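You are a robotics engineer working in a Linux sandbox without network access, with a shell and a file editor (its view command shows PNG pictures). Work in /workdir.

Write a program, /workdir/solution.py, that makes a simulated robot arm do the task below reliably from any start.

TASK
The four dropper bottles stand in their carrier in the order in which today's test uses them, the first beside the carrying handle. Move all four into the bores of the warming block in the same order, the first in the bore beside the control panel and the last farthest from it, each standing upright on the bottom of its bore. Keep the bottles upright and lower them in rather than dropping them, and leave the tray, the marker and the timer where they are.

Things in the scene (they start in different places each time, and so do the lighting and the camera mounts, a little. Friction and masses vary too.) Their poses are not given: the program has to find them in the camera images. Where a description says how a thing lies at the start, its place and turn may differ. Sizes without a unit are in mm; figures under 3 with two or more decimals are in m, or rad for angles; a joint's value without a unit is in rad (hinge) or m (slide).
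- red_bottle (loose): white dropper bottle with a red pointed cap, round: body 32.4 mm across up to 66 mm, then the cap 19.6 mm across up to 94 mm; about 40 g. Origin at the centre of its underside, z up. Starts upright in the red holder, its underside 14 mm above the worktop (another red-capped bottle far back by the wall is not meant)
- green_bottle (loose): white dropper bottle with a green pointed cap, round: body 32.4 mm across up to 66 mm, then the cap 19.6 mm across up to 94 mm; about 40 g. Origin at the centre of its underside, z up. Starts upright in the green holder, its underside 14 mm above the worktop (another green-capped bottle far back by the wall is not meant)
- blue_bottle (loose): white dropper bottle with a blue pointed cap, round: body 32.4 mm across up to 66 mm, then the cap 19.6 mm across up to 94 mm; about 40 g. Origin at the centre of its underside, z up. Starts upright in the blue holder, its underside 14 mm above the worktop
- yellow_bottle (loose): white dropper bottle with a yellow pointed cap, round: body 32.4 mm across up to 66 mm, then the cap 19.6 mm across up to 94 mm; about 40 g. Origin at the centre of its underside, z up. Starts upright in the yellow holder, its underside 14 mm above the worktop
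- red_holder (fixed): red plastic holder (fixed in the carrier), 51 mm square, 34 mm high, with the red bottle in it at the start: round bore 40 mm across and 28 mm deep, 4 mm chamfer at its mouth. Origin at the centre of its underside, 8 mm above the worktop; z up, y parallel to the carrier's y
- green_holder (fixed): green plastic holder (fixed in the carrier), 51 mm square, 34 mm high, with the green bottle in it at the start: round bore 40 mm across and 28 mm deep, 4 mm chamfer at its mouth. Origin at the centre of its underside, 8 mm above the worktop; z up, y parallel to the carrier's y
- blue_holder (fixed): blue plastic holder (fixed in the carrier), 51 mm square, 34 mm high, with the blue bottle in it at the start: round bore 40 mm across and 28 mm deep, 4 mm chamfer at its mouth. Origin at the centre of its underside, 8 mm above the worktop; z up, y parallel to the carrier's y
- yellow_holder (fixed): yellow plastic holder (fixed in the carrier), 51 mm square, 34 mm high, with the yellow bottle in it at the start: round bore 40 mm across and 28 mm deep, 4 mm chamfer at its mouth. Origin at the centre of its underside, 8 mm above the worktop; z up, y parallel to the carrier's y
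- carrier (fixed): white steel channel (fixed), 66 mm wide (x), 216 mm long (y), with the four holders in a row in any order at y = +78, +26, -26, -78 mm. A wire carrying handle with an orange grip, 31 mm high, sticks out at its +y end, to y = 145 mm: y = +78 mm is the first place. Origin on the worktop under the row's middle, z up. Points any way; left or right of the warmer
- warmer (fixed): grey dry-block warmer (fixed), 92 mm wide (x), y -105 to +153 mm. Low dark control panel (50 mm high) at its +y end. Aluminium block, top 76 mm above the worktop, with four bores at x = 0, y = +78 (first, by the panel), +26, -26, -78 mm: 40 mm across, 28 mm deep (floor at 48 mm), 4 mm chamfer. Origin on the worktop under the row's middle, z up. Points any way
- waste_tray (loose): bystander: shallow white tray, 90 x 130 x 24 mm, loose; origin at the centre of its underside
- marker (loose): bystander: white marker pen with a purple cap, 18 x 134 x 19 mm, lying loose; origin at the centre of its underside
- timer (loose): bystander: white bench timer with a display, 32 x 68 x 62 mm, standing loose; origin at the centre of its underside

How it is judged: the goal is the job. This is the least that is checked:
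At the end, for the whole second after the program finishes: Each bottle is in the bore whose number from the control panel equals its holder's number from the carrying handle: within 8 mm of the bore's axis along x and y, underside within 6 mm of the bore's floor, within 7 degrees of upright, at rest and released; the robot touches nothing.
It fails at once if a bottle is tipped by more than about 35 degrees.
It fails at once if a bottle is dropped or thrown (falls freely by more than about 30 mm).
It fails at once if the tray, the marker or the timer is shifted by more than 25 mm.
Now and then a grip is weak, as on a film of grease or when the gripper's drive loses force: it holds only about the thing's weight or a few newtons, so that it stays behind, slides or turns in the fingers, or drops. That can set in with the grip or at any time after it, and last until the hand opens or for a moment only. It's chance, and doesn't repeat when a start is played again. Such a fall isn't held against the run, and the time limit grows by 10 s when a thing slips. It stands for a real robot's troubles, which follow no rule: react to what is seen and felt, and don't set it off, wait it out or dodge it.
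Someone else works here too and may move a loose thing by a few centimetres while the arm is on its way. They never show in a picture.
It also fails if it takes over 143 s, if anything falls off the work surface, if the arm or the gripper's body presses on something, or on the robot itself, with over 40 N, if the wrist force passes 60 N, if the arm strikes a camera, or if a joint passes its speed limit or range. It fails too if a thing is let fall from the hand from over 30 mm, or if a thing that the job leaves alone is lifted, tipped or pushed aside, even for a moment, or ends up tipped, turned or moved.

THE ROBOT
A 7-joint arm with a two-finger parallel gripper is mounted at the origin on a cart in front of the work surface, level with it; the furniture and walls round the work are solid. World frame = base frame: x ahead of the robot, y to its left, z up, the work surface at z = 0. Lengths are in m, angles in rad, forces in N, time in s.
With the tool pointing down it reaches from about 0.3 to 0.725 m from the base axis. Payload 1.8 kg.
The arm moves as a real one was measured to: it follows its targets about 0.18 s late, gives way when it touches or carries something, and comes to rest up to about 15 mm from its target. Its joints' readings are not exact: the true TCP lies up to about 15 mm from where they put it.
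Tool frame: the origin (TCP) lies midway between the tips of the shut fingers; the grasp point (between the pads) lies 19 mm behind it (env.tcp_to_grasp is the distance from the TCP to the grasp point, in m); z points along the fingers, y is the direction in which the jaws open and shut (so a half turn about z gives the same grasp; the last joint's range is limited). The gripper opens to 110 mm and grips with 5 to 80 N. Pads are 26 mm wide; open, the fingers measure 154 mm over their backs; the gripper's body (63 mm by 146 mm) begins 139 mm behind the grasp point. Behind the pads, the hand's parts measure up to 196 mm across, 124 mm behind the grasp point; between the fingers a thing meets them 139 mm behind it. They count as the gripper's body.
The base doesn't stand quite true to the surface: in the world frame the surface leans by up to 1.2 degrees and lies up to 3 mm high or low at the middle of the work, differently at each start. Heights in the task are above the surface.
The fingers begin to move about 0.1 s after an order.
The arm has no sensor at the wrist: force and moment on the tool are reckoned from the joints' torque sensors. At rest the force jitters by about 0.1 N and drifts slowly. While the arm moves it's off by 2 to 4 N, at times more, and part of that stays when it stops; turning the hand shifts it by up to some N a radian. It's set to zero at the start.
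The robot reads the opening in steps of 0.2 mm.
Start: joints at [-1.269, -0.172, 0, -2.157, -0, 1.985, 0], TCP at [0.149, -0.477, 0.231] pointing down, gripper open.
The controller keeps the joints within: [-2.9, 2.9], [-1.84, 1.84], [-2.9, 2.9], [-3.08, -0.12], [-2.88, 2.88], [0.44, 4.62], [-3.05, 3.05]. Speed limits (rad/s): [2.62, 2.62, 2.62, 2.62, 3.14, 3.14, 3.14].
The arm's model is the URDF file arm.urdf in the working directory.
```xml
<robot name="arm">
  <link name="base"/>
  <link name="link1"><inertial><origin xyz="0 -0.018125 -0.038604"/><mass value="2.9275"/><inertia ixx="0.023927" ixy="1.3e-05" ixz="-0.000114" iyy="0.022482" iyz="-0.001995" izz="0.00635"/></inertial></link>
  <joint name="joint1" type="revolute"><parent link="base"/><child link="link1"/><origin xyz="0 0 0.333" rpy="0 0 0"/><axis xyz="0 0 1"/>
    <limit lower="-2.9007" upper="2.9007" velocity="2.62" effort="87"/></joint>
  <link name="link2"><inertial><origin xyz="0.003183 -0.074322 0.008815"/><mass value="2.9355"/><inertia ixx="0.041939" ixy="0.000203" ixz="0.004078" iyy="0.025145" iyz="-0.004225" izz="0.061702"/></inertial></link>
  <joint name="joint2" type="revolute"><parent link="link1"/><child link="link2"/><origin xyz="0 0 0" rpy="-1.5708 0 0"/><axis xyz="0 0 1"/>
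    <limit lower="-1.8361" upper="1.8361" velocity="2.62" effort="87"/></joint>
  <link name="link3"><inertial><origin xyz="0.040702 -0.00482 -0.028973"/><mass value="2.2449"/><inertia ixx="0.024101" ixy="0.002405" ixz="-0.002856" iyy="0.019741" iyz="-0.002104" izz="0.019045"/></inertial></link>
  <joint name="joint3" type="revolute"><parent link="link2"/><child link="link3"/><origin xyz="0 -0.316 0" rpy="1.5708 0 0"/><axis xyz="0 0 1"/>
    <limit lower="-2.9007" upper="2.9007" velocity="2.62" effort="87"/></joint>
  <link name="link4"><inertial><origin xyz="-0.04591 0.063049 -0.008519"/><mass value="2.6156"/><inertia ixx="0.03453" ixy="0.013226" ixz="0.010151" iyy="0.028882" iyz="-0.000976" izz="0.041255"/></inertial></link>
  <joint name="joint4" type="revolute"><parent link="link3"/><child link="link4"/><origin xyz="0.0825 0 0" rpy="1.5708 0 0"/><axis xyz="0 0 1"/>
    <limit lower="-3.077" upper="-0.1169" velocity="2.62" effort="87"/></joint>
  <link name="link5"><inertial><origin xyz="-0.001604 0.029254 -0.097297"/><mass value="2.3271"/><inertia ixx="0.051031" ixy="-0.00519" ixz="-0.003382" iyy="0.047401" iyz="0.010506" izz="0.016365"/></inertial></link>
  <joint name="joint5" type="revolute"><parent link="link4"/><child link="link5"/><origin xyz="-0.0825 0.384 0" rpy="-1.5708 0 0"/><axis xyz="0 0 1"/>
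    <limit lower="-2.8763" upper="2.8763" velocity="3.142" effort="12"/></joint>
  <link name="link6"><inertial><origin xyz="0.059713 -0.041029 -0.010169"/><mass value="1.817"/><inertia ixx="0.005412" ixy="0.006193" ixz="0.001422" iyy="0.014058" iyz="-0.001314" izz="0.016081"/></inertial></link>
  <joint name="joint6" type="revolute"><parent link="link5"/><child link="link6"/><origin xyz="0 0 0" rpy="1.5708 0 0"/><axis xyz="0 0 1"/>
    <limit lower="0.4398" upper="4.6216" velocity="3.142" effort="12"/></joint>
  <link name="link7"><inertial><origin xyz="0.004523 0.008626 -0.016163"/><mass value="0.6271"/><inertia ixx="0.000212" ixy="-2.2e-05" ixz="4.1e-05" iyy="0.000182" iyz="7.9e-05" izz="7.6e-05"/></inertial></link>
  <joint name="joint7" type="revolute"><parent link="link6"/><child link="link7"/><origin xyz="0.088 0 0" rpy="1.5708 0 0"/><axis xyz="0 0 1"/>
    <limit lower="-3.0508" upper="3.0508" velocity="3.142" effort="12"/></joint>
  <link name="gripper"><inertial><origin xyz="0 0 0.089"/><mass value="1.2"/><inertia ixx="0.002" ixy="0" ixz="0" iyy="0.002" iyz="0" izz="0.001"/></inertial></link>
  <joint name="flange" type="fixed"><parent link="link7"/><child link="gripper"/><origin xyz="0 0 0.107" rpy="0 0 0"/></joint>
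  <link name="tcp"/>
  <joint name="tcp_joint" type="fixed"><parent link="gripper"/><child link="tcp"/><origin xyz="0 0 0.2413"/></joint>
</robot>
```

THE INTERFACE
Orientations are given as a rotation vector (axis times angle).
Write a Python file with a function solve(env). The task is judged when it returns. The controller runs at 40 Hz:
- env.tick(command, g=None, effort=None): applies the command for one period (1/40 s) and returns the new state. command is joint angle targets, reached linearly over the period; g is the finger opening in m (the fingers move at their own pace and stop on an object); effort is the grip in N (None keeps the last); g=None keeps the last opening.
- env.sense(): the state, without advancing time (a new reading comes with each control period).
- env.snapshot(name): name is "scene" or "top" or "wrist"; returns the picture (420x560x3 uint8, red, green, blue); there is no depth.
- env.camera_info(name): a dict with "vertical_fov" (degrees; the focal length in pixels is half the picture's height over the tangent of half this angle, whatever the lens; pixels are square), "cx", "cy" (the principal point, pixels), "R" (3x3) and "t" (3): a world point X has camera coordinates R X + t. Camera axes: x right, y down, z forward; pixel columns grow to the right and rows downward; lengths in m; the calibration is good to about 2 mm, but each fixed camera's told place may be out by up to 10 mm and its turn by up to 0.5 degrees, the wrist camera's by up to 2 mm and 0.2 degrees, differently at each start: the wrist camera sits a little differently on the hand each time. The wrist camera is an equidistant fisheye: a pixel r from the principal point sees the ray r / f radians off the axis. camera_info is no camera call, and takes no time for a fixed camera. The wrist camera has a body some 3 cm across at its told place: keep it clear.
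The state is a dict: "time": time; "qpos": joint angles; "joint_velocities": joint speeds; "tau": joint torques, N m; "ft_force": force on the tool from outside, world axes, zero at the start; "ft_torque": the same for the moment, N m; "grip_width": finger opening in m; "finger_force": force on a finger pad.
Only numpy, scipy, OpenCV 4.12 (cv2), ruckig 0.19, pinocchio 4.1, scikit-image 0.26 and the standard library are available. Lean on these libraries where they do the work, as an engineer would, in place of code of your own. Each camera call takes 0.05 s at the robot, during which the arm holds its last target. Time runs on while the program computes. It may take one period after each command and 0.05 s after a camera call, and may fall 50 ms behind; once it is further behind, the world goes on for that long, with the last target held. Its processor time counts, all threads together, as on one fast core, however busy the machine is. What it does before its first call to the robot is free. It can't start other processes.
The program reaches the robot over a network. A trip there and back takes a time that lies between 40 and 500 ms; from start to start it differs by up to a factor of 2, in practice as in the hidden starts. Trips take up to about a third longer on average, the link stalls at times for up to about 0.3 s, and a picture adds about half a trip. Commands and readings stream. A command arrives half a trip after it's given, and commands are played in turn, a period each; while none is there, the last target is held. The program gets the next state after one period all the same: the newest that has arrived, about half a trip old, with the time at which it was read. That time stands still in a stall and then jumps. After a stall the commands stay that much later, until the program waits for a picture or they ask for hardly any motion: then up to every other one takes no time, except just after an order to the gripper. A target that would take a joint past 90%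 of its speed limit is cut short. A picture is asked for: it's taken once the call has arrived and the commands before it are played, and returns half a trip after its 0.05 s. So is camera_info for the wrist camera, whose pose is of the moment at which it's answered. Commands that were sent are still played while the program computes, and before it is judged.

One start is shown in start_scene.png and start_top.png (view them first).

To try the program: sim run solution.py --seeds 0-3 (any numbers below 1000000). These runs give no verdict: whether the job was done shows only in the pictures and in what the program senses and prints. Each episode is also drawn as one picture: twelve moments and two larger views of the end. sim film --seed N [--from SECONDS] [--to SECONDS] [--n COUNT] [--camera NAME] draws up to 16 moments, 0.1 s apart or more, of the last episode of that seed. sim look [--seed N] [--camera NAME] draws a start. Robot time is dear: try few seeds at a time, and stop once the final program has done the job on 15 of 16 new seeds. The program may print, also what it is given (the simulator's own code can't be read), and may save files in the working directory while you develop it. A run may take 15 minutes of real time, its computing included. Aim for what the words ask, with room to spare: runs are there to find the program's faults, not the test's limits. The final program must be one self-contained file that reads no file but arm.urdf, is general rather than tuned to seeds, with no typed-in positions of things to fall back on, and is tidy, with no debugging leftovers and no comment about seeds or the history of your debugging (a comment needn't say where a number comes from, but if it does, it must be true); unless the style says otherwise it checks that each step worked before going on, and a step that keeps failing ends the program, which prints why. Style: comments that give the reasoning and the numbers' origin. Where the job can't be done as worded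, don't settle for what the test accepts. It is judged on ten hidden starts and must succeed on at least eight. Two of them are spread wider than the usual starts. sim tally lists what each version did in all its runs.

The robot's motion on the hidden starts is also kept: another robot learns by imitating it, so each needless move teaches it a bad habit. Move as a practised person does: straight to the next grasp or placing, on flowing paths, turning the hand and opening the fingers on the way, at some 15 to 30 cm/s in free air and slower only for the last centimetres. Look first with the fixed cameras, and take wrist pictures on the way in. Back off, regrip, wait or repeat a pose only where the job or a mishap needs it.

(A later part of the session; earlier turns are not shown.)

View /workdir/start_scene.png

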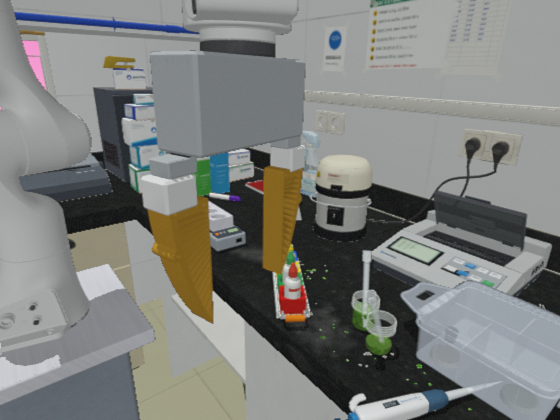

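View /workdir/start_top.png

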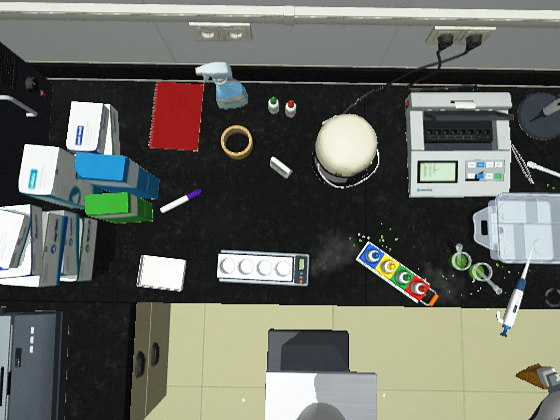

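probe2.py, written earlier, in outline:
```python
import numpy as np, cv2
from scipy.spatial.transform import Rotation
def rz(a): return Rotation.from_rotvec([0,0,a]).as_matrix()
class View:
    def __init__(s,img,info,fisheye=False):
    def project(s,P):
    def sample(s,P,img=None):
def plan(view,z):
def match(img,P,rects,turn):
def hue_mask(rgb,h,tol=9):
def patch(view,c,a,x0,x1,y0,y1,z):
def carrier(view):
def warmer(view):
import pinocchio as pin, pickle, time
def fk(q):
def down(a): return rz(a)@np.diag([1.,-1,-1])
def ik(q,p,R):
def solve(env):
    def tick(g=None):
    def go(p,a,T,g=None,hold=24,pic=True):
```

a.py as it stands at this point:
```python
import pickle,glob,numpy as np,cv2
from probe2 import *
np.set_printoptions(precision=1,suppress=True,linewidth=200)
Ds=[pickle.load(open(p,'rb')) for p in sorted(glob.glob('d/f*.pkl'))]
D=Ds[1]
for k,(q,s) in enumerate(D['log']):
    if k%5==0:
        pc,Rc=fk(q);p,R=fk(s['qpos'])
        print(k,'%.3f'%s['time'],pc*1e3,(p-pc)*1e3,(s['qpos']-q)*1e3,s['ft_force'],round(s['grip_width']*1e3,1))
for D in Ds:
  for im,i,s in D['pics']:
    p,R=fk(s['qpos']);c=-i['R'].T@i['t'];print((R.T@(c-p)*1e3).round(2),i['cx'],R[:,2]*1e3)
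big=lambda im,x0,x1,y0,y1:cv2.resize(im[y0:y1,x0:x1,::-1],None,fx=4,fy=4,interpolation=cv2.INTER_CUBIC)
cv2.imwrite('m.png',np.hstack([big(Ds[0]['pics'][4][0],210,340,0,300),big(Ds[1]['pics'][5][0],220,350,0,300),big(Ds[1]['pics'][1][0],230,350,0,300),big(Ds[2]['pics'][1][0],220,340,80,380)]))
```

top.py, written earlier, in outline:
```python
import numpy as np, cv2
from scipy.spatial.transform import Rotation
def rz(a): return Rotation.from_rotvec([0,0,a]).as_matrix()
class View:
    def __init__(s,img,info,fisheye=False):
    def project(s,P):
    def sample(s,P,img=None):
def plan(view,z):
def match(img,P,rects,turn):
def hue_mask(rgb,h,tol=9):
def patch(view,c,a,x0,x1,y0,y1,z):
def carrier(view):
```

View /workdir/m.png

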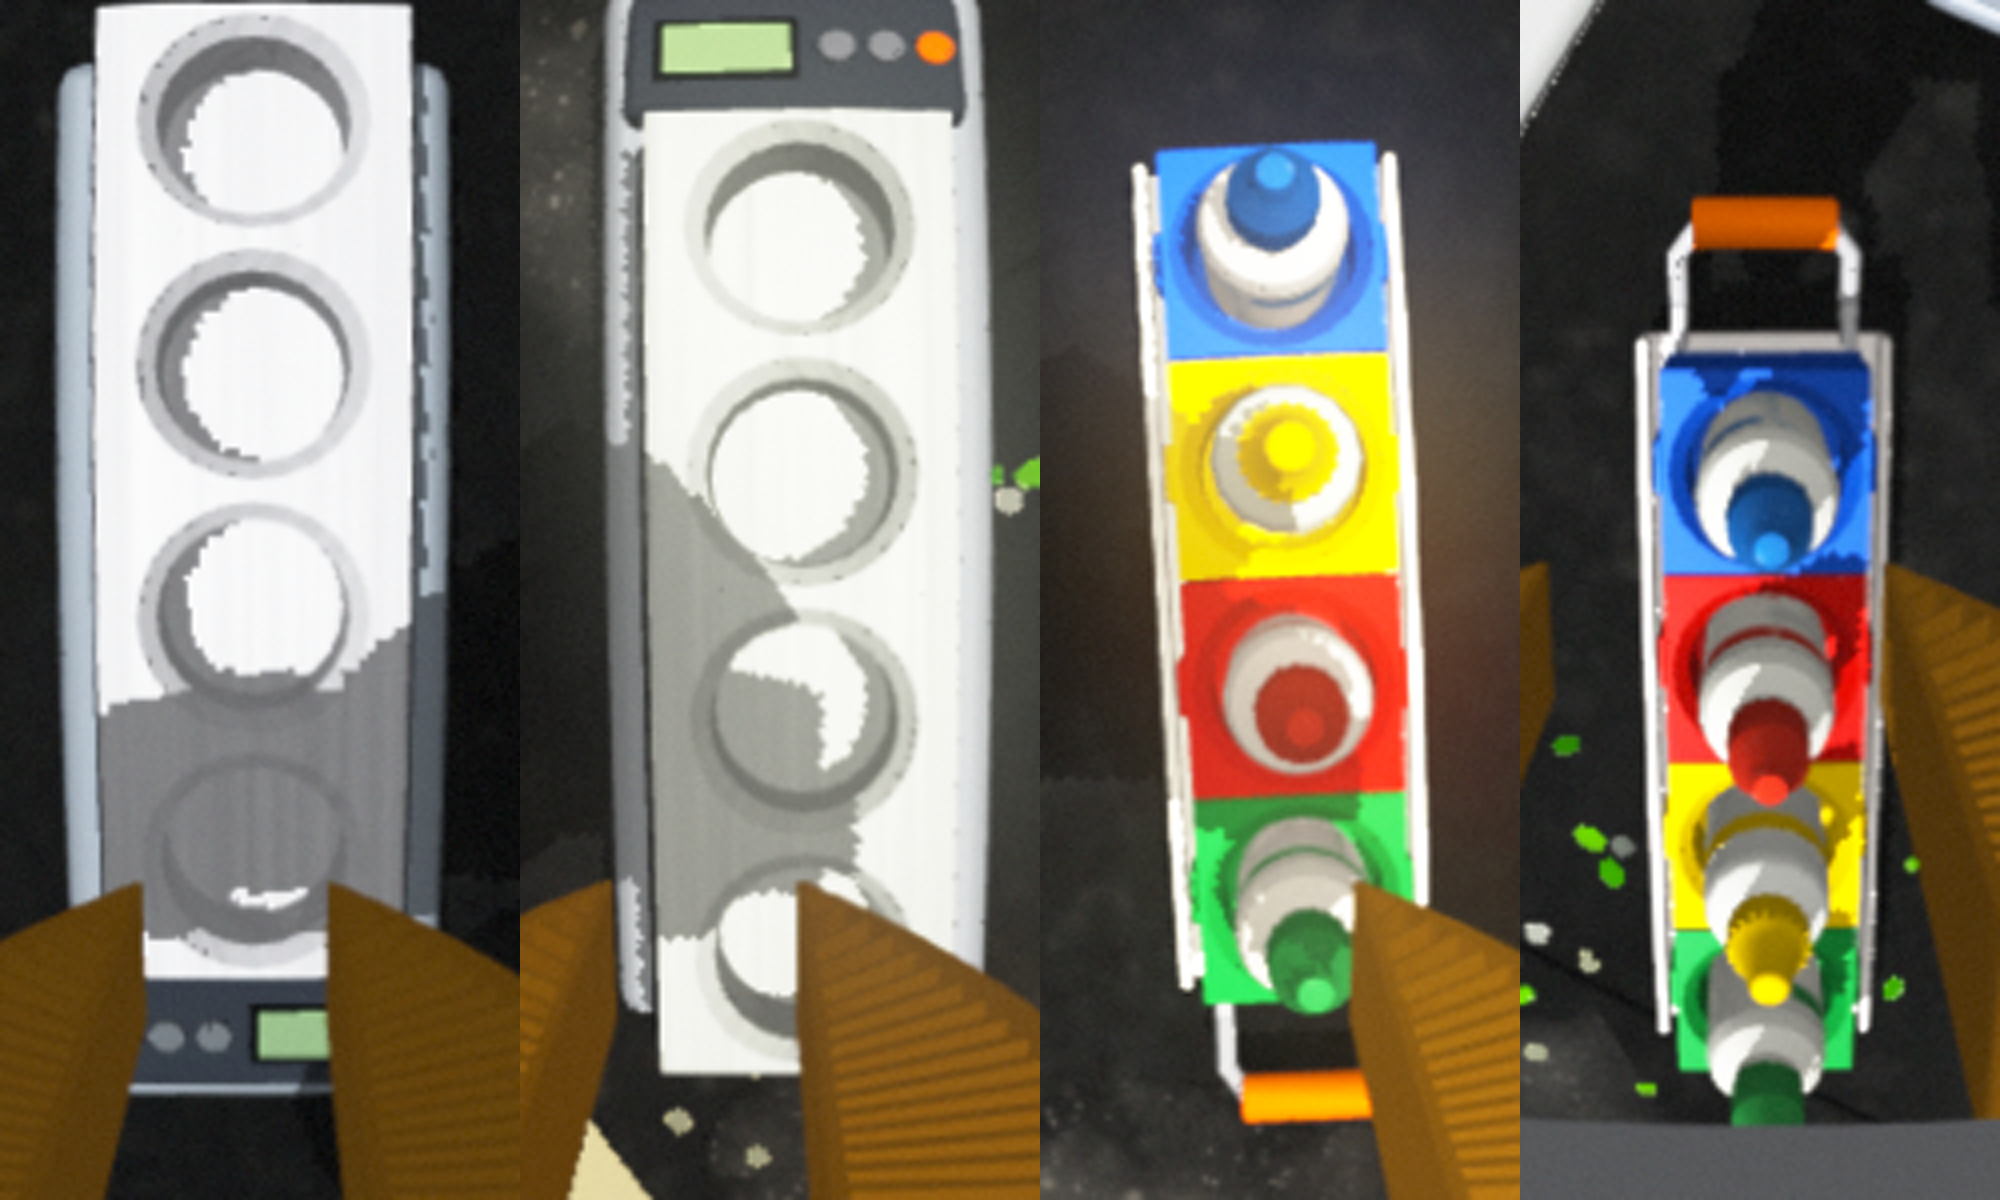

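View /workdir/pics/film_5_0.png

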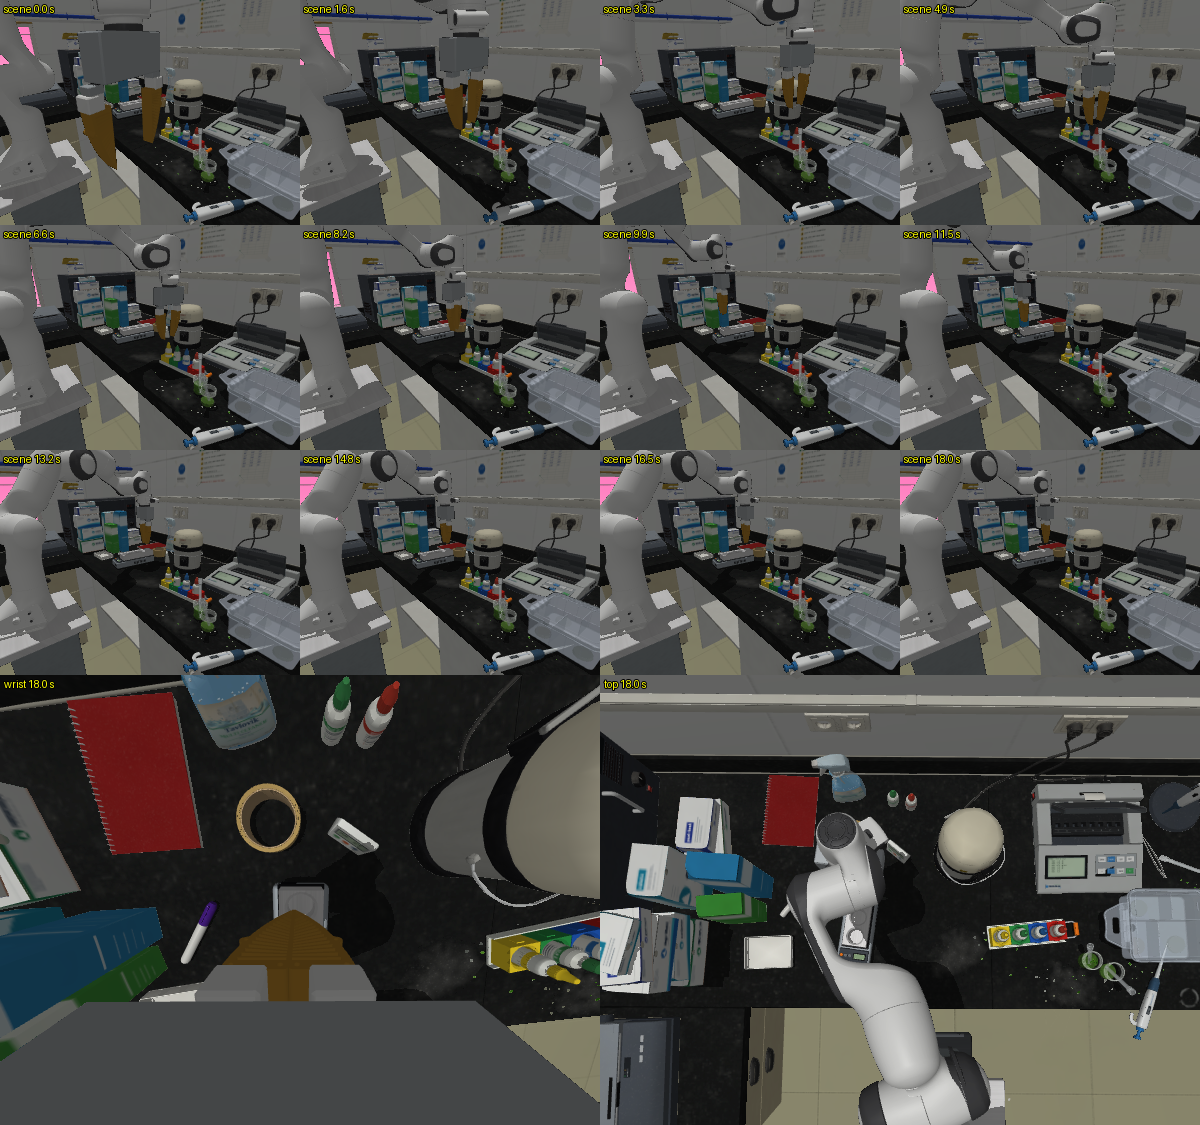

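```bash
cd /workdir; cat > idn.py <<'E'
import pickle,glob,numpy as np,cv2
from probe2 import *
from scipy.signal import savgol_filter
from scipy.optimize import least_squares
np.set_printoptions(precision=3,suppress=True,linewidth=200)
Ds=[pickle.load(open(p,'rb')) for p in sorted(glob.glob('d/f*.pkl'))]
gid=m.getFrameId('gripper')
for D in Ds:
    t=np.array([s['time'] for q,s in D['log']]);Q=np.array([s['qpos'] for q,s in D['log']]);C=np.array([q for q,s in D['log']]);V=np.array([s['joint_velocities'] for q,s in D['log']])
    print('dt',np.unique(np.diff(t).round(3),return_counts=True))
    # segments between pictures
    br=[0]+list(np.nonzero(np.diff(t)>.12)[0]+1)+[len(t)]
    rows=[]
    for a,b in zip(br,br[1:]):
        if b-a<20: continue
        tt=t[a:b];t0=np.median(tt-np.arange(b-a)/40);tc=t0+np.arange(b-a)/40
        ok=np.r_[True,np.diff(tt)>0]
        q=np.array([np.interp(tc,tt[ok],Q[a:b][ok,j]) for j in range(7)]).T
        v=savgol_filter(q,7,3,deriv=1,delta=.025,axis=0);ac=savgol_filter(q,11,3,deriv=2,delta=.025,axis=0)
        rows.append((tc,C[a:b],q,v,ac))
    q=np.vstack([r[2] for r in rows]);v=np.vstack([r[3] for r in rows]);ac=np.vstack([r[4] for r in rows])
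    J=np.array([pin.computeFrameJacobian(m,d,x,gid,pin.LOCAL_WORLD_ALIGNED).copy() for x in q])
    Ma=np.array([pin.rnea(m,d,x,y,z)-pin.computeGeneralizedGravity(m,d,x) if 0 else pin.rnea(m,d,x,y,z).copy()-pin.rnea(m,d,x,0*y,0*z).copy() for x,y,z in zip(q,v,ac)])
    W=np.abs(v)>.02
    def res(x,free):
        c=np.vstack([np.array([np.interp(r[0]-x[0],r[0],r[1][:,j]) for j in range(7)]).T for r in rows]);e=c-q
        kq=np.array([40,30,50,25,35,25,10.]);kx=np.array([750]*3+[15.]*3);kxd=np.array([37]*3+[2.]*3)
        if free: kq=kq*x[22:29];kx=kx*np.repeat(x[29:31],3);kxd=kxd*np.repeat(x[31:33],3)
        tau=kq*e+np.einsum('nij,ni->nj',J,kx*np.einsum('nij,nj->ni',J,e)-kxd*np.einsum('nij,nj->ni',J,v))-x[1:8]*v-Ma-x[8:15]*np.sign(v)-x[15:22]
        return np.r_[(tau*W).ravel(),x[15:22]*.5,(x[22:]-1)*.5]
    x0=np.r_[.08,4,6,5,5,3,2,1,np.ones(7),np.zeros(7),np.ones(11)]
    for free in (0,1):
        r=least_squares(res,x0,args=(free,),loss='soft_l1',f_scale=.3);x=r.x
        print('delay',x[0].round(3),'kd',x[1:8],'fc',x[8:15],'bias',x[15:22],x[22:] if free else '','rms',np.sqrt((r.fun[:q.size].reshape(-1,7)**2).sum(0)/W.sum(0)))
E
python idn.py
```

```text
dt (array([0.   , 0.008, 0.017, 0.025, 0.033, 0.042, 0.058, 0.067, 0.083, 0.242, 0.25 , 0.258, 0.275]), array([  4,  12, 140, 280, 130,  16,   1,   1,   1,   2,   1,   2,   1]))
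delay 0.18 kd [7.019 7.327 9.552 5.679 2.999 0.611 0.767] fc [0.687 1.489 0.822 1.894 1.001 0.287 0.521] bias [-0.287  0.473  0.356 -0.328  0.    -0.019  0.053]  rms [1.542 0.672 1.359 0.528   nan 0.258 0.231]
delay 0.075 kd [ 1.19   3.293  6.91   1.464  2.997  1.36  -0.172] fc [0.009 0.705 0.409 0.275 0.988 0.218 0.147] bias [ 0.064  0.173  0.312 -0.067  0.    -0.001 -0.027] [-0.117  0.451  0.587  0.079  1.     0.413 -0.171  0.292  0.617  0.836  0.848] rms [0.254 0.241 0.253 0.2     nan 0.069 0.085]
dt (array([0.   , 0.008, 0.017, 0.025, 0.033, 0.042, 0.067, 0.092, 0.217, 0.233, 0.242, 0.25 ]), array([  3,  11, 143, 277, 134,  15,   1,   1,   1,   3,   1,   1]))
delay 0.17 kd [6.625 7.055 0.447 6.866 0.063 0.873 0.095] fc [0.846 1.439 0.82  1.884 1.367 0.259 0.706] bias [-0.096  0.518 -0.367 -0.397  0.384 -0.028 -0.105]  rms [1.189 0.485 1.135 0.459 0.086 0.401 0.352]
delay 0.077 kd [ 2.066  3.573  7.396  1.436  1.289  1.964 -0.073] fc [0.18  0.761 0.472 0.489 0.433 0.29  0.142] bias [-0.059  0.155 -0.063 -0.019  0.081 -0.02  -0.066] [ 0.049  0.505  0.864  0.088  0.314  0.58  -0.082  0.341  0.496  0.912  0.664] rms [0.28  0.187 0.345 0.24  0.023 0.142 0.068]
dt (array([0.   , 0.008, 0.017, 0.025, 0.033, 0.042, 0.05 , 0.133, 0.183, 0.267, 0.275, 0.3  , 0.308]), array([ 11,  27, 140, 249, 120,  33,   3,   1,   1,   1,   1,   2,   2]))
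delay 0.212 kd [ -0.07    5.765 -11.693   5.577   2.988   0.87    0.79 ] fc [1.054 1.389 1.361 1.722 1.032 0.202 0.448] bias [ 0.     0.46  -0.498 -0.413  0.    -0.027  0.   ]  rms [0.872 0.488 1.018 0.458   nan 0.192 0.09 ]
delay 0.109 kd [ 2.877  4.033 -4.319  1.86   3.     1.711 -0.096] fc [0.58  0.776 0.124 0.49  0.999 0.232 0.03 ] bias [-0.     0.101  0.223 -0.037  0.    -0.028  0.   ] [ 0.549  0.559 -0.169  0.175  1.     0.528 -0.274  0.357  0.623  1.005  0.158] rms [0.165 0.177 0.154 0.129   nan 0.046 0.113]
/workdir/idn.py:34: RuntimeWarning: invalid value encountered in divide
  print('delay',x[0].round(3),'kd',x[1:8],'fc',x[8:15],'bias',x[15:22],x[22:] if free else '','rms',np.sqrt((r.fun[:q.size].reshape(-1,7)**2).sum(0)/W.sum(0)))
```

```bash
cd /workdir; cat > probe3.py <<'E'
import numpy as np,pickle,time
def solve(env):
    q0=env.sense()['qpos'].copy();L=[]
    q1=np.array([-.2,0.,0,-1.95,0,1.95,0.])
    rng=np.random.default_rng(0);ph=rng.uniform(0,6.28,(3,7));w=rng.uniform(.7,1.3,(3,7))*np.array([[.9],[2.],[4.]]);A=np.array([[.12],[.05],[.015]])*[1.5,.7,.7,1,1,1,2]
    for k in range(40*24):
        t=k/40;u=min(t/2.5,1);u=u**3*(10-15*u+6*u*u);e=np.clip(min(t-1.5,23-t)/1.5,0,1);e=e*e*(3-2*e)
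        tt=t if t<14 else 14+(t-14)*.35+.65*(1-np.exp(14-t))
        q=q0+(q1-q0)*u+e*(A*np.sin(w*tt+ph)).sum(0)
        L.append((q,env.tick(q)))
    pickle.dump({'log':L},open('d/s%d.pkl'%time.time_ns(),'wb'))
E
sim run probe3.py --seeds 3-4; sed -i "s#d/f\*#d/s*#; s#br=\[0\].*#br=[0,len(t)]#" idn.py; python idn.py
```

```text
seed 3: ran (25.37 s)
  peaks (forces smoothed over 0.04 s; joint_speed as a share of its limit): {'wrist_N': 1.32, 'joint_speed': 0.3}
seed 4: ran (25.37 s)
  peaks (forces smoothed over 0.04 s; joint_speed as a share of its limit): {'wrist_N': 1.49, 'joint_speed': 0.3}
seed 3 drawn, picture: /workdir/pics/film_7_3.png
seed 4 drawn, picture: /workdir/pics/film_7_4.png
2 run
dt (array([0.   , 0.008, 0.017, 0.025, 0.033, 0.042, 0.05 , 0.067, 0.092, 0.1  , 0.225]), array([ 17,  34, 179, 530, 148,  39,   8,   1,   1,   1,   1]))
delay 0.281 kd [-16.509  -2.981  -9.778  -7.05    0.314  -0.691  -0.189] fc [3.379 2.711 2.777 3.453 1.014 0.527 0.62 ] bias [-0.805  0.138 -1.03  -0.864  0.015 -0.193 -0.163]  rms [2.279 1.497 2.78  1.484 0.204 0.494 0.349]
delay -0.1 kd [ 1.75   3.687  0.884 -0.115  0.335  0.045 -0.192] fc [0.288 0.257 0.273 0.204 0.001 0.041 0.013] bias [-0.037  0.042 -0.05  -0.047  0.002 -0.007 -0.003] [ 0.13   0.268  0.15   0.007  0.005  0.018 -0.058  0.05   0.096  0.319  0.265] rms [0.286 0.319 0.315 0.214 0.024 0.068 0.041]
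dt (array([0.   , 0.008, 0.017, 0.025, 0.033, 0.042, 0.05 , 0.092, 0.192]), array([ 17,  36, 140, 604, 107,  34,  19,   1,   1]))
delay 0.415 kd [-42.368   4.166   3.324   4.232   0.753   1.077   0.451] fc [4.646 2.024 1.036 1.866 0.984 0.333 0.487] bias [-0.31   0.016 -0.244 -0.203 -0.011 -0.184 -0.17 ]  rms [3.202 0.679 4.796 1.515 0.24  0.306 0.317]
delay 0.007 kd [ 0.216  3.32   0.911 -0.013  0.407  0.292 -0.049] fc [0.278 0.207 0.137 0.172 0.004 0.019 0.01 ] bias [-0.04   0.004 -0.05  -0.021 -0.     0.    -0.001] [ 0.096  0.21   0.083  0.014  0.016  0.024 -0.025  0.056  0.04   0.399  0.085] rms [0.376 0.291 0.353 0.218 0.023 0.063 0.022]
```

```bash
cd /workdir; cat > idn2.py <<'E'
import pickle,glob,numpy as np,cv2
from probe2 import *
from scipy.signal import savgol_filter
from scipy.optimize import least_squares
np.set_printoptions(precision=3,suppress=True,linewidth=200)
Ds=[pickle.load(open(p,'rb')) for p in sorted(glob.glob('d/s*.pkl'))]
gid=m.getFrameId('gripper');pl=[]
for D in Ds:
    t=np.array([s['time'] for q,s in D['log']]);Q=np.array([s['qpos'] for q,s in D['log']]);C=np.array([q for q,s in D['log']]);V=np.array([s['joint_velocities'] for q,s in D['log']])
    tc=np.arange(len(t))/40; o=t-tc; print([(k,o[k].round(2)) for k in range(len(t)) if o[k]<np.median(o)-.04], np.median(o))
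    ok=np.r_[True,np.diff(t)>0]
    from scipy.interpolate import CubicHermiteSpline
    q=CubicHermiteSpline(t[ok],Q[ok],V[ok])(tc)
    v=savgol_filter(q,7,3,deriv=1,delta=.025,axis=0);ac=savgol_filter(q,11,3,deriv=2,delta=.025,axis=0)
    J=np.array([pin.computeFrameJacobian(m,d,x,gid,pin.LOCAL_WORLD_ALIGNED).copy() for x in q])
    Ma=np.array([pin.rnea(m,d,x,y,z).copy()-pin.rnea(m,d,x,0*y,0*z).copy() for x,y,z in zip(q,v,ac)])
    W=(np.abs(v)>.015)&(tc>.5)[:,None]; kn=np.linspace(0,24,25)
    def res(x,free):
        c=np.array([np.interp(tc-np.interp(tc,kn,x[40:]),tc,C[:,j]) for j in range(7)]).T;e=c-q
        kq=np.array([40,30,50,25,35,25,10.]);kx=np.array([750]*3+[15.]*3);kxd=np.array([37]*3+[2.]*3)
        if free: kq=kq*x[22:29];kx=kx*np.repeat(x[29:31],3);kxd=kxd*np.repeat(x[31:33],3)
        tau=kq*e+np.einsum('nij,ni->nj',J,kx*np.einsum('nij,nj->ni',J,e)-kxd*np.einsum('nij,nj->ni',J,v))-x[1:8]*v-Ma*x[0]-x[33:40]*ac-x[8:15]*np.sign(v)-x[15:22]
        if free: tau=tau/(kq/[40,30,50,25,35,25,10.])
        return np.r_[(tau*W).ravel(),x[15:22]*.5,(x[22:33]-1)*.5,np.diff(x[40:])*10]
    x0=np.r_[1,4,6,5,5,3,2,1,np.ones(7),np.zeros(7),np.ones(11),np.zeros(7),np.full(25,.1)]
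    for free in (0,1):
        r=least_squares(res,x0,args=(free,),loss='soft_l1',f_scale=.15);x=r.x;x0=x
        print('M',x[0].round(3),x[33:40],'\nkd',x[1:8],'fc',x[8:15],'bias',x[15:22],x[22:33] if free else '','\nmed',[np.median(abs(r.fun[:q.size].reshape(-1,7)[W[:,j],j])).round(3) for j in range(7)],'\n',x[40:])
E
python idn2.py
```

```text
[(295, np.float64(-0.06)), (296, np.float64(-0.08)), (446, np.float64(-0.07)), (447, np.float64(-0.09)), (522, np.float64(-0.06)), (600, np.float64(-0.07)), (601, np.float64(-0.09)), (602, np.float64(-0.12)), (603, np.float64(-0.14)), (604, np.float64(-0.17)), (605, np.float64(-0.19)), (606, np.float64(-0.22))] -0.01670000000000016
M 1.08 [ 0.019  0.034 -0.883 -0.552 -0.147 -0.205 -0.095] 
kd [3.8   5.273 5.507 4.68  0.923 1.16  0.476] fc [1.014 1.893 0.78  1.89  0.987 0.386 0.519] bias [-0.15   0.059 -0.221 -0.225  0.012 -0.239 -0.138]  
med [np.float64(0.112), np.float64(0.144), np.float64(0.155), np.float64(0.136), np.float64(0.047), np.float64(0.125), np.float64(0.08)] 
 [0.188 0.192 0.196 0.203 0.195 0.197 0.191 0.196 0.264 0.261 0.265 0.275 0.258 0.278 0.266 0.266 0.387 0.386 0.392 0.4   0.427 0.403 0.398 0.397 0.437]
M 0.666 [ 0.158  0.181  0.22   0.167  0.014 -0.002  0.028] 
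kd [7.34  6.949 8.291 6.448 3.155 2.085 1.561] fc [0.891 0.956 0.701 1.101 0.931 0.313 0.483] bias [-0.058  0.049 -0.088 -0.136  0.041 -0.119 -0.111] [1.303 0.949 1.104 1.138 0.979 0.794 1.144 0.384 0.663 0.535 0.596] 
med [np.float64(0.039), np.float64(0.049), np.float64(0.028), np.float64(0.033), np.float64(0.023), np.float64(0.035), np.float64(0.015)] 
 [0.14  0.156 0.158 0.15  0.161 0.156 0.151 0.151 0.225 0.219 0.224 0.221 0.219 0.224 0.217 0.228 0.373 0.329 0.34  0.343 0.341 0.377 0.348 0.34  0.331]
[(54, np.float64(-0.08)), (162, np.float64(-0.08)), (163, np.float64(-0.11)), (164, np.float64(-0.13)), (165, np.float64(-0.16)), (166, np.float64(-0.18)), (167, np.float64(-0.21)), (642, np.float64(-0.07)), (643, np.float64(-0.09))] -0.025000000000000355
M 1.057 [ 0.009  0.247 -0.584 -0.646 -0.14  -0.186 -0.027] 
kd [4.058 5.762 4.511 4.584 1.012 1.294 0.464] fc [0.961 1.877 0.849 1.896 0.981 0.37  0.517] bias [-0.119  0.045 -0.143 -0.184  0.012 -0.246 -0.137]  
med [np.float64(0.111), np.float64(0.182), np.float64(0.115), np.float64(0.134), np.float64(0.048), np.float64(0.138), np.float64(0.075)] 
 [0.211 0.196 0.237 0.244 0.24  0.411 0.376 0.395 0.381 0.387 0.39  0.402 0.382 0.4   0.392 0.39  0.369 0.39  0.393 0.402 0.431 0.413 0.398 0.396 0.427]
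M 0.444 [ 0.133  0.344  0.202  0.04  -0.004 -0.04   0.029] 
kd [7.822 6.535 7.902 6.01  2.275 1.664 1.188] fc [0.93  0.805 0.656 0.916 0.749 0.234 0.361] bias [-0.075 -0.002 -0.078 -0.086  0.024 -0.084 -0.08 ] [1.599 0.948 1.068 1.07  0.847 0.67  1.023 0.282 0.332 0.238 0.275] 
med [np.float64(0.06), np.float64(0.066), np.float64(0.05), np.float64(0.04), np.float64(0.025), np.float64(0.036), np.float64(0.029)] 
 [0.168 0.176 0.221 0.193 0.233 0.385 0.345 0.358 0.353 0.361 0.361 0.36  0.354 0.365 0.352 0.365 0.37  0.341 0.349 0.354 0.354 0.418 0.365 0.353 0.343]
```

```bash
cd /workdir; for k in 300 400 500; do echo kx $k; sed "s/\[750\]/[$k]/; s/for free in (0,1)/for free in (0,)/; s/-Ma\*x\[0\]-x\[33:40\]\*ac/-Ma-x[33:40]*ac/" idn2.py > t.py; python t.py | grep -E "^(M|kd|med)" | sed 's/np.float64//g'; done
cat > a.py <<'E'
import pickle,glob,numpy as np,cv2
D=pickle.load(open(sorted(glob.glob('d/p*.pkl'))[0],'rb'))
b=lambda im,x0,y0:cv2.resize(im[y0:y0+240,x0:x0+200,::-1],None,fx=4,fy=4,interpolation=cv2.INTER_CUBIC)
cv2.imwrite('m.png',np.hstack([b(D['scene'],260,120),b(D['top'],310,90)]))
E
python a.py
```

View /workdir/m.png

```text
kx 300
M 1.0 [0.342 0.282 0.655 0.526 0.196 0.229 0.177] 
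kd [7.522 8.613 8.55  6.771 5.494 3.745 2.135] fc [0.707 0.906 0.598 1.065 1.021 0.437 0.561] bias [-0.01   0.124 -0.05  -0.178  0.072 -0.148 -0.11 ]  
med [(0.069), (0.093), (0.066), (0.051), (0.024), (0.063), (0.046)] 
M 1.0 [0.359 0.394 0.678 0.469 0.192 0.201 0.197] 
kd [7.519 8.298 8.702 6.723 5.519 3.733 2.134] fc [0.708 0.934 0.588 1.073 1.019 0.436 0.559] bias [-0.016  0.125 -0.045 -0.177  0.072 -0.145 -0.106]  
med [(0.08), (0.1), (0.073), (0.043), (0.024), (0.066), (0.046)] 
kx 400
M 1.0 [0.156 0.134 0.098 0.15  0.048 0.061 0.061] 
kd [6.255 7.274 7.439 5.961 3.745 2.74  1.522] fc [0.833 1.191 0.704 1.284 1.016 0.422 0.545] bias [-0.054  0.112 -0.087 -0.184  0.052 -0.166 -0.123]  
med [(0.029), (0.057), (0.042), (0.045), (0.027), (0.028), (0.011)] 
M 1.0 [0.171 0.289 0.157 0.085 0.056 0.042 0.084] 
kd [6.415 7.33  7.51  6.052 3.806 2.76  1.538] fc [0.813 1.204 0.702 1.285 1.013 0.418 0.542] bias [-0.05   0.112 -0.074 -0.178  0.052 -0.164 -0.121]  
med [(0.044), (0.068), (0.043), (0.044), (0.029), (0.027), (0.015)] 
kx 500
M 1.0 [ 0.105  0.109 -0.265 -0.108 -0.043 -0.04  -0.007] 
kd [5.3   6.454 6.727 5.441 2.58  2.06  1.095] fc [0.919 1.421 0.759 1.471 1.008 0.41  0.534] bias [-0.081  0.091 -0.124 -0.192  0.036 -0.182 -0.128]  
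med [(0.041), (0.079), (0.075), (0.065), (0.032), (0.032), (0.035)] 
M 1.0 [ 0.091  0.275 -0.172 -0.188 -0.033 -0.05   0.03 ] 
kd [5.543 6.837 6.448 5.515 2.66  2.114 1.11 ] fc [0.885 1.415 0.776 1.472 1.003 0.403 0.53 ] bias [-0.064  0.088 -0.087 -0.176  0.036 -0.182 -0.129]  
med [(0.041), (0.093), (0.064), (0.063), (0.034), (0.041), (0.033)]
```

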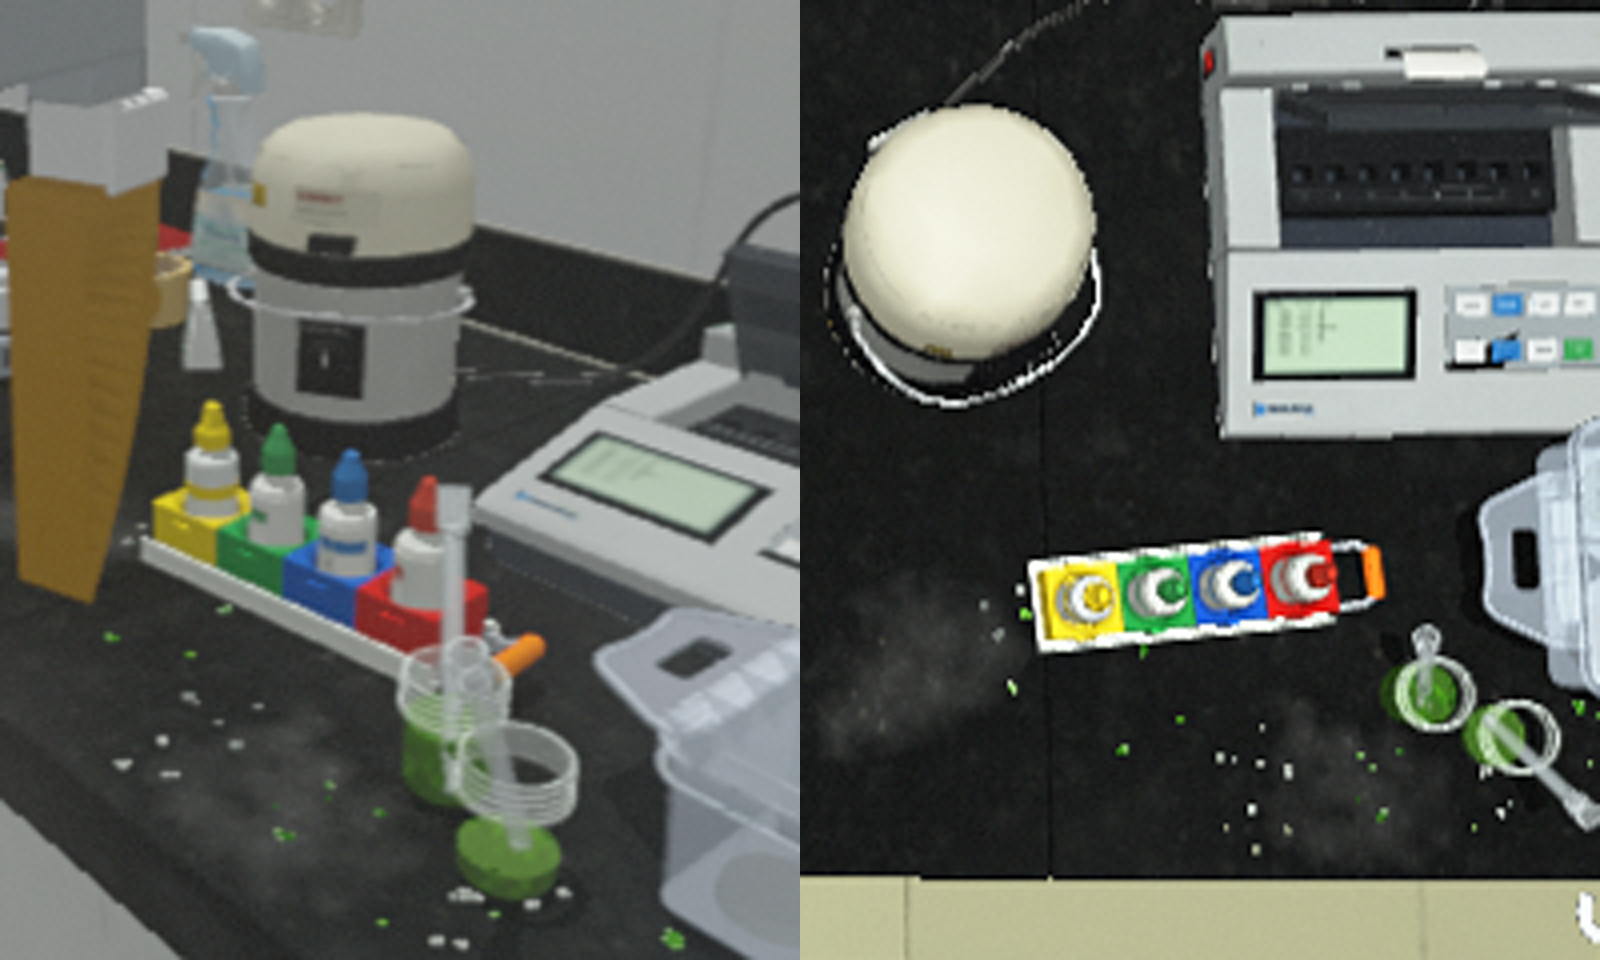

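```bash
cd /workdir; cat > a.py <<'E'
import pickle,glob,numpy as np,cv2
from top import *
from scipy.optimize import least_squares
D=pickle.load(open(sorted(glob.glob('d/p*.pkl'))[0],'rb'))
S=View(D['scene'],D['scene_i']);T=View(D['top'],D['top_i'])
for n,a,b in [('centri top',(362,120),(975,215)),('label',(260,192),(938,352)),('syr1',(455,490),(1425,640)),('syr2',(467,650),(1585,810)),('ycap',(211,403),(1103,596)),('rcap',(430,480),(1326,573))]:
    a=np.array(a)/4+[260,120];b=(np.array(b)-[800,0])/4+[310,90]
    r=least_squares(lambda p:np.r_[S.project(p)-a,T.project(p)-b],[.5,0,.1]);print(n,r.x.round(3),r.fun.round(1))
for n,a,b in [('syr1',(455,490),(1585,810)),('syr2',(467,650),(1425,640))]:
    a=np.array(a)/4+[260,120];b=(np.array(b)-[800,0])/4+[310,90]
    r=least_squares(lambda p:np.r_[S.project(p)-a,T.project(p)-b],[.5,0,.1]);print(n,r.x.round(3),r.fun.round(1))
# rectified wrist views
Ds=[pickle.load(open(p,'rb')) for p in sorted(glob.glob('d/f*.pkl'))]
out=[]
for D,k,key,z in [(Ds[0],3,'w',.076),(Ds[1],5,'w',.076),(Ds[2],5,'w',.076),(Ds[1],1,'c',.042)]:
    im,i,s=D['pics'][k];v=View(im,i,True);c,a=D[key]
    X,Y=np.meshgrid(np.arange(-.07,.07,.0003),np.arange(.17,-.13,-.0003))
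    out.append(v.sample(np.dstack([X,Y,X*0+z])@rz(a).T+[c[0],c[1],0]))
cv2.imwrite('m.png',np.hstack(out)[...,::-1])
E
python a.py
```

View /workdir/m.png

```text
centri top [ 0.778 -0.051  0.238] [-1.6  0.5  1.  -1.1]
label [ 0.698 -0.031  0.196] [-1.1  0.3  0.7 -0.8]
syr1 [ 0.515 -0.359  0.134] [-1.   0.3  0.9 -1. ]
syr2 [ 0.403 -0.458  0.133] [-0.6  0.2  0.7 -0.8]
ycap [ 0.544 -0.15   0.111] [-0.6  0.1  0.4 -0.5]
rcap [ 0.562 -0.305  0.106] [-1.1  0.3  1.  -1.1]
syr1 [ 0.413 -0.436  0.192] [-2.7  0.7  3.  -3.2]
syr2 [ 0.51  -0.382  0.058] [ 1.5 -0.4 -1.5  1.7]
```

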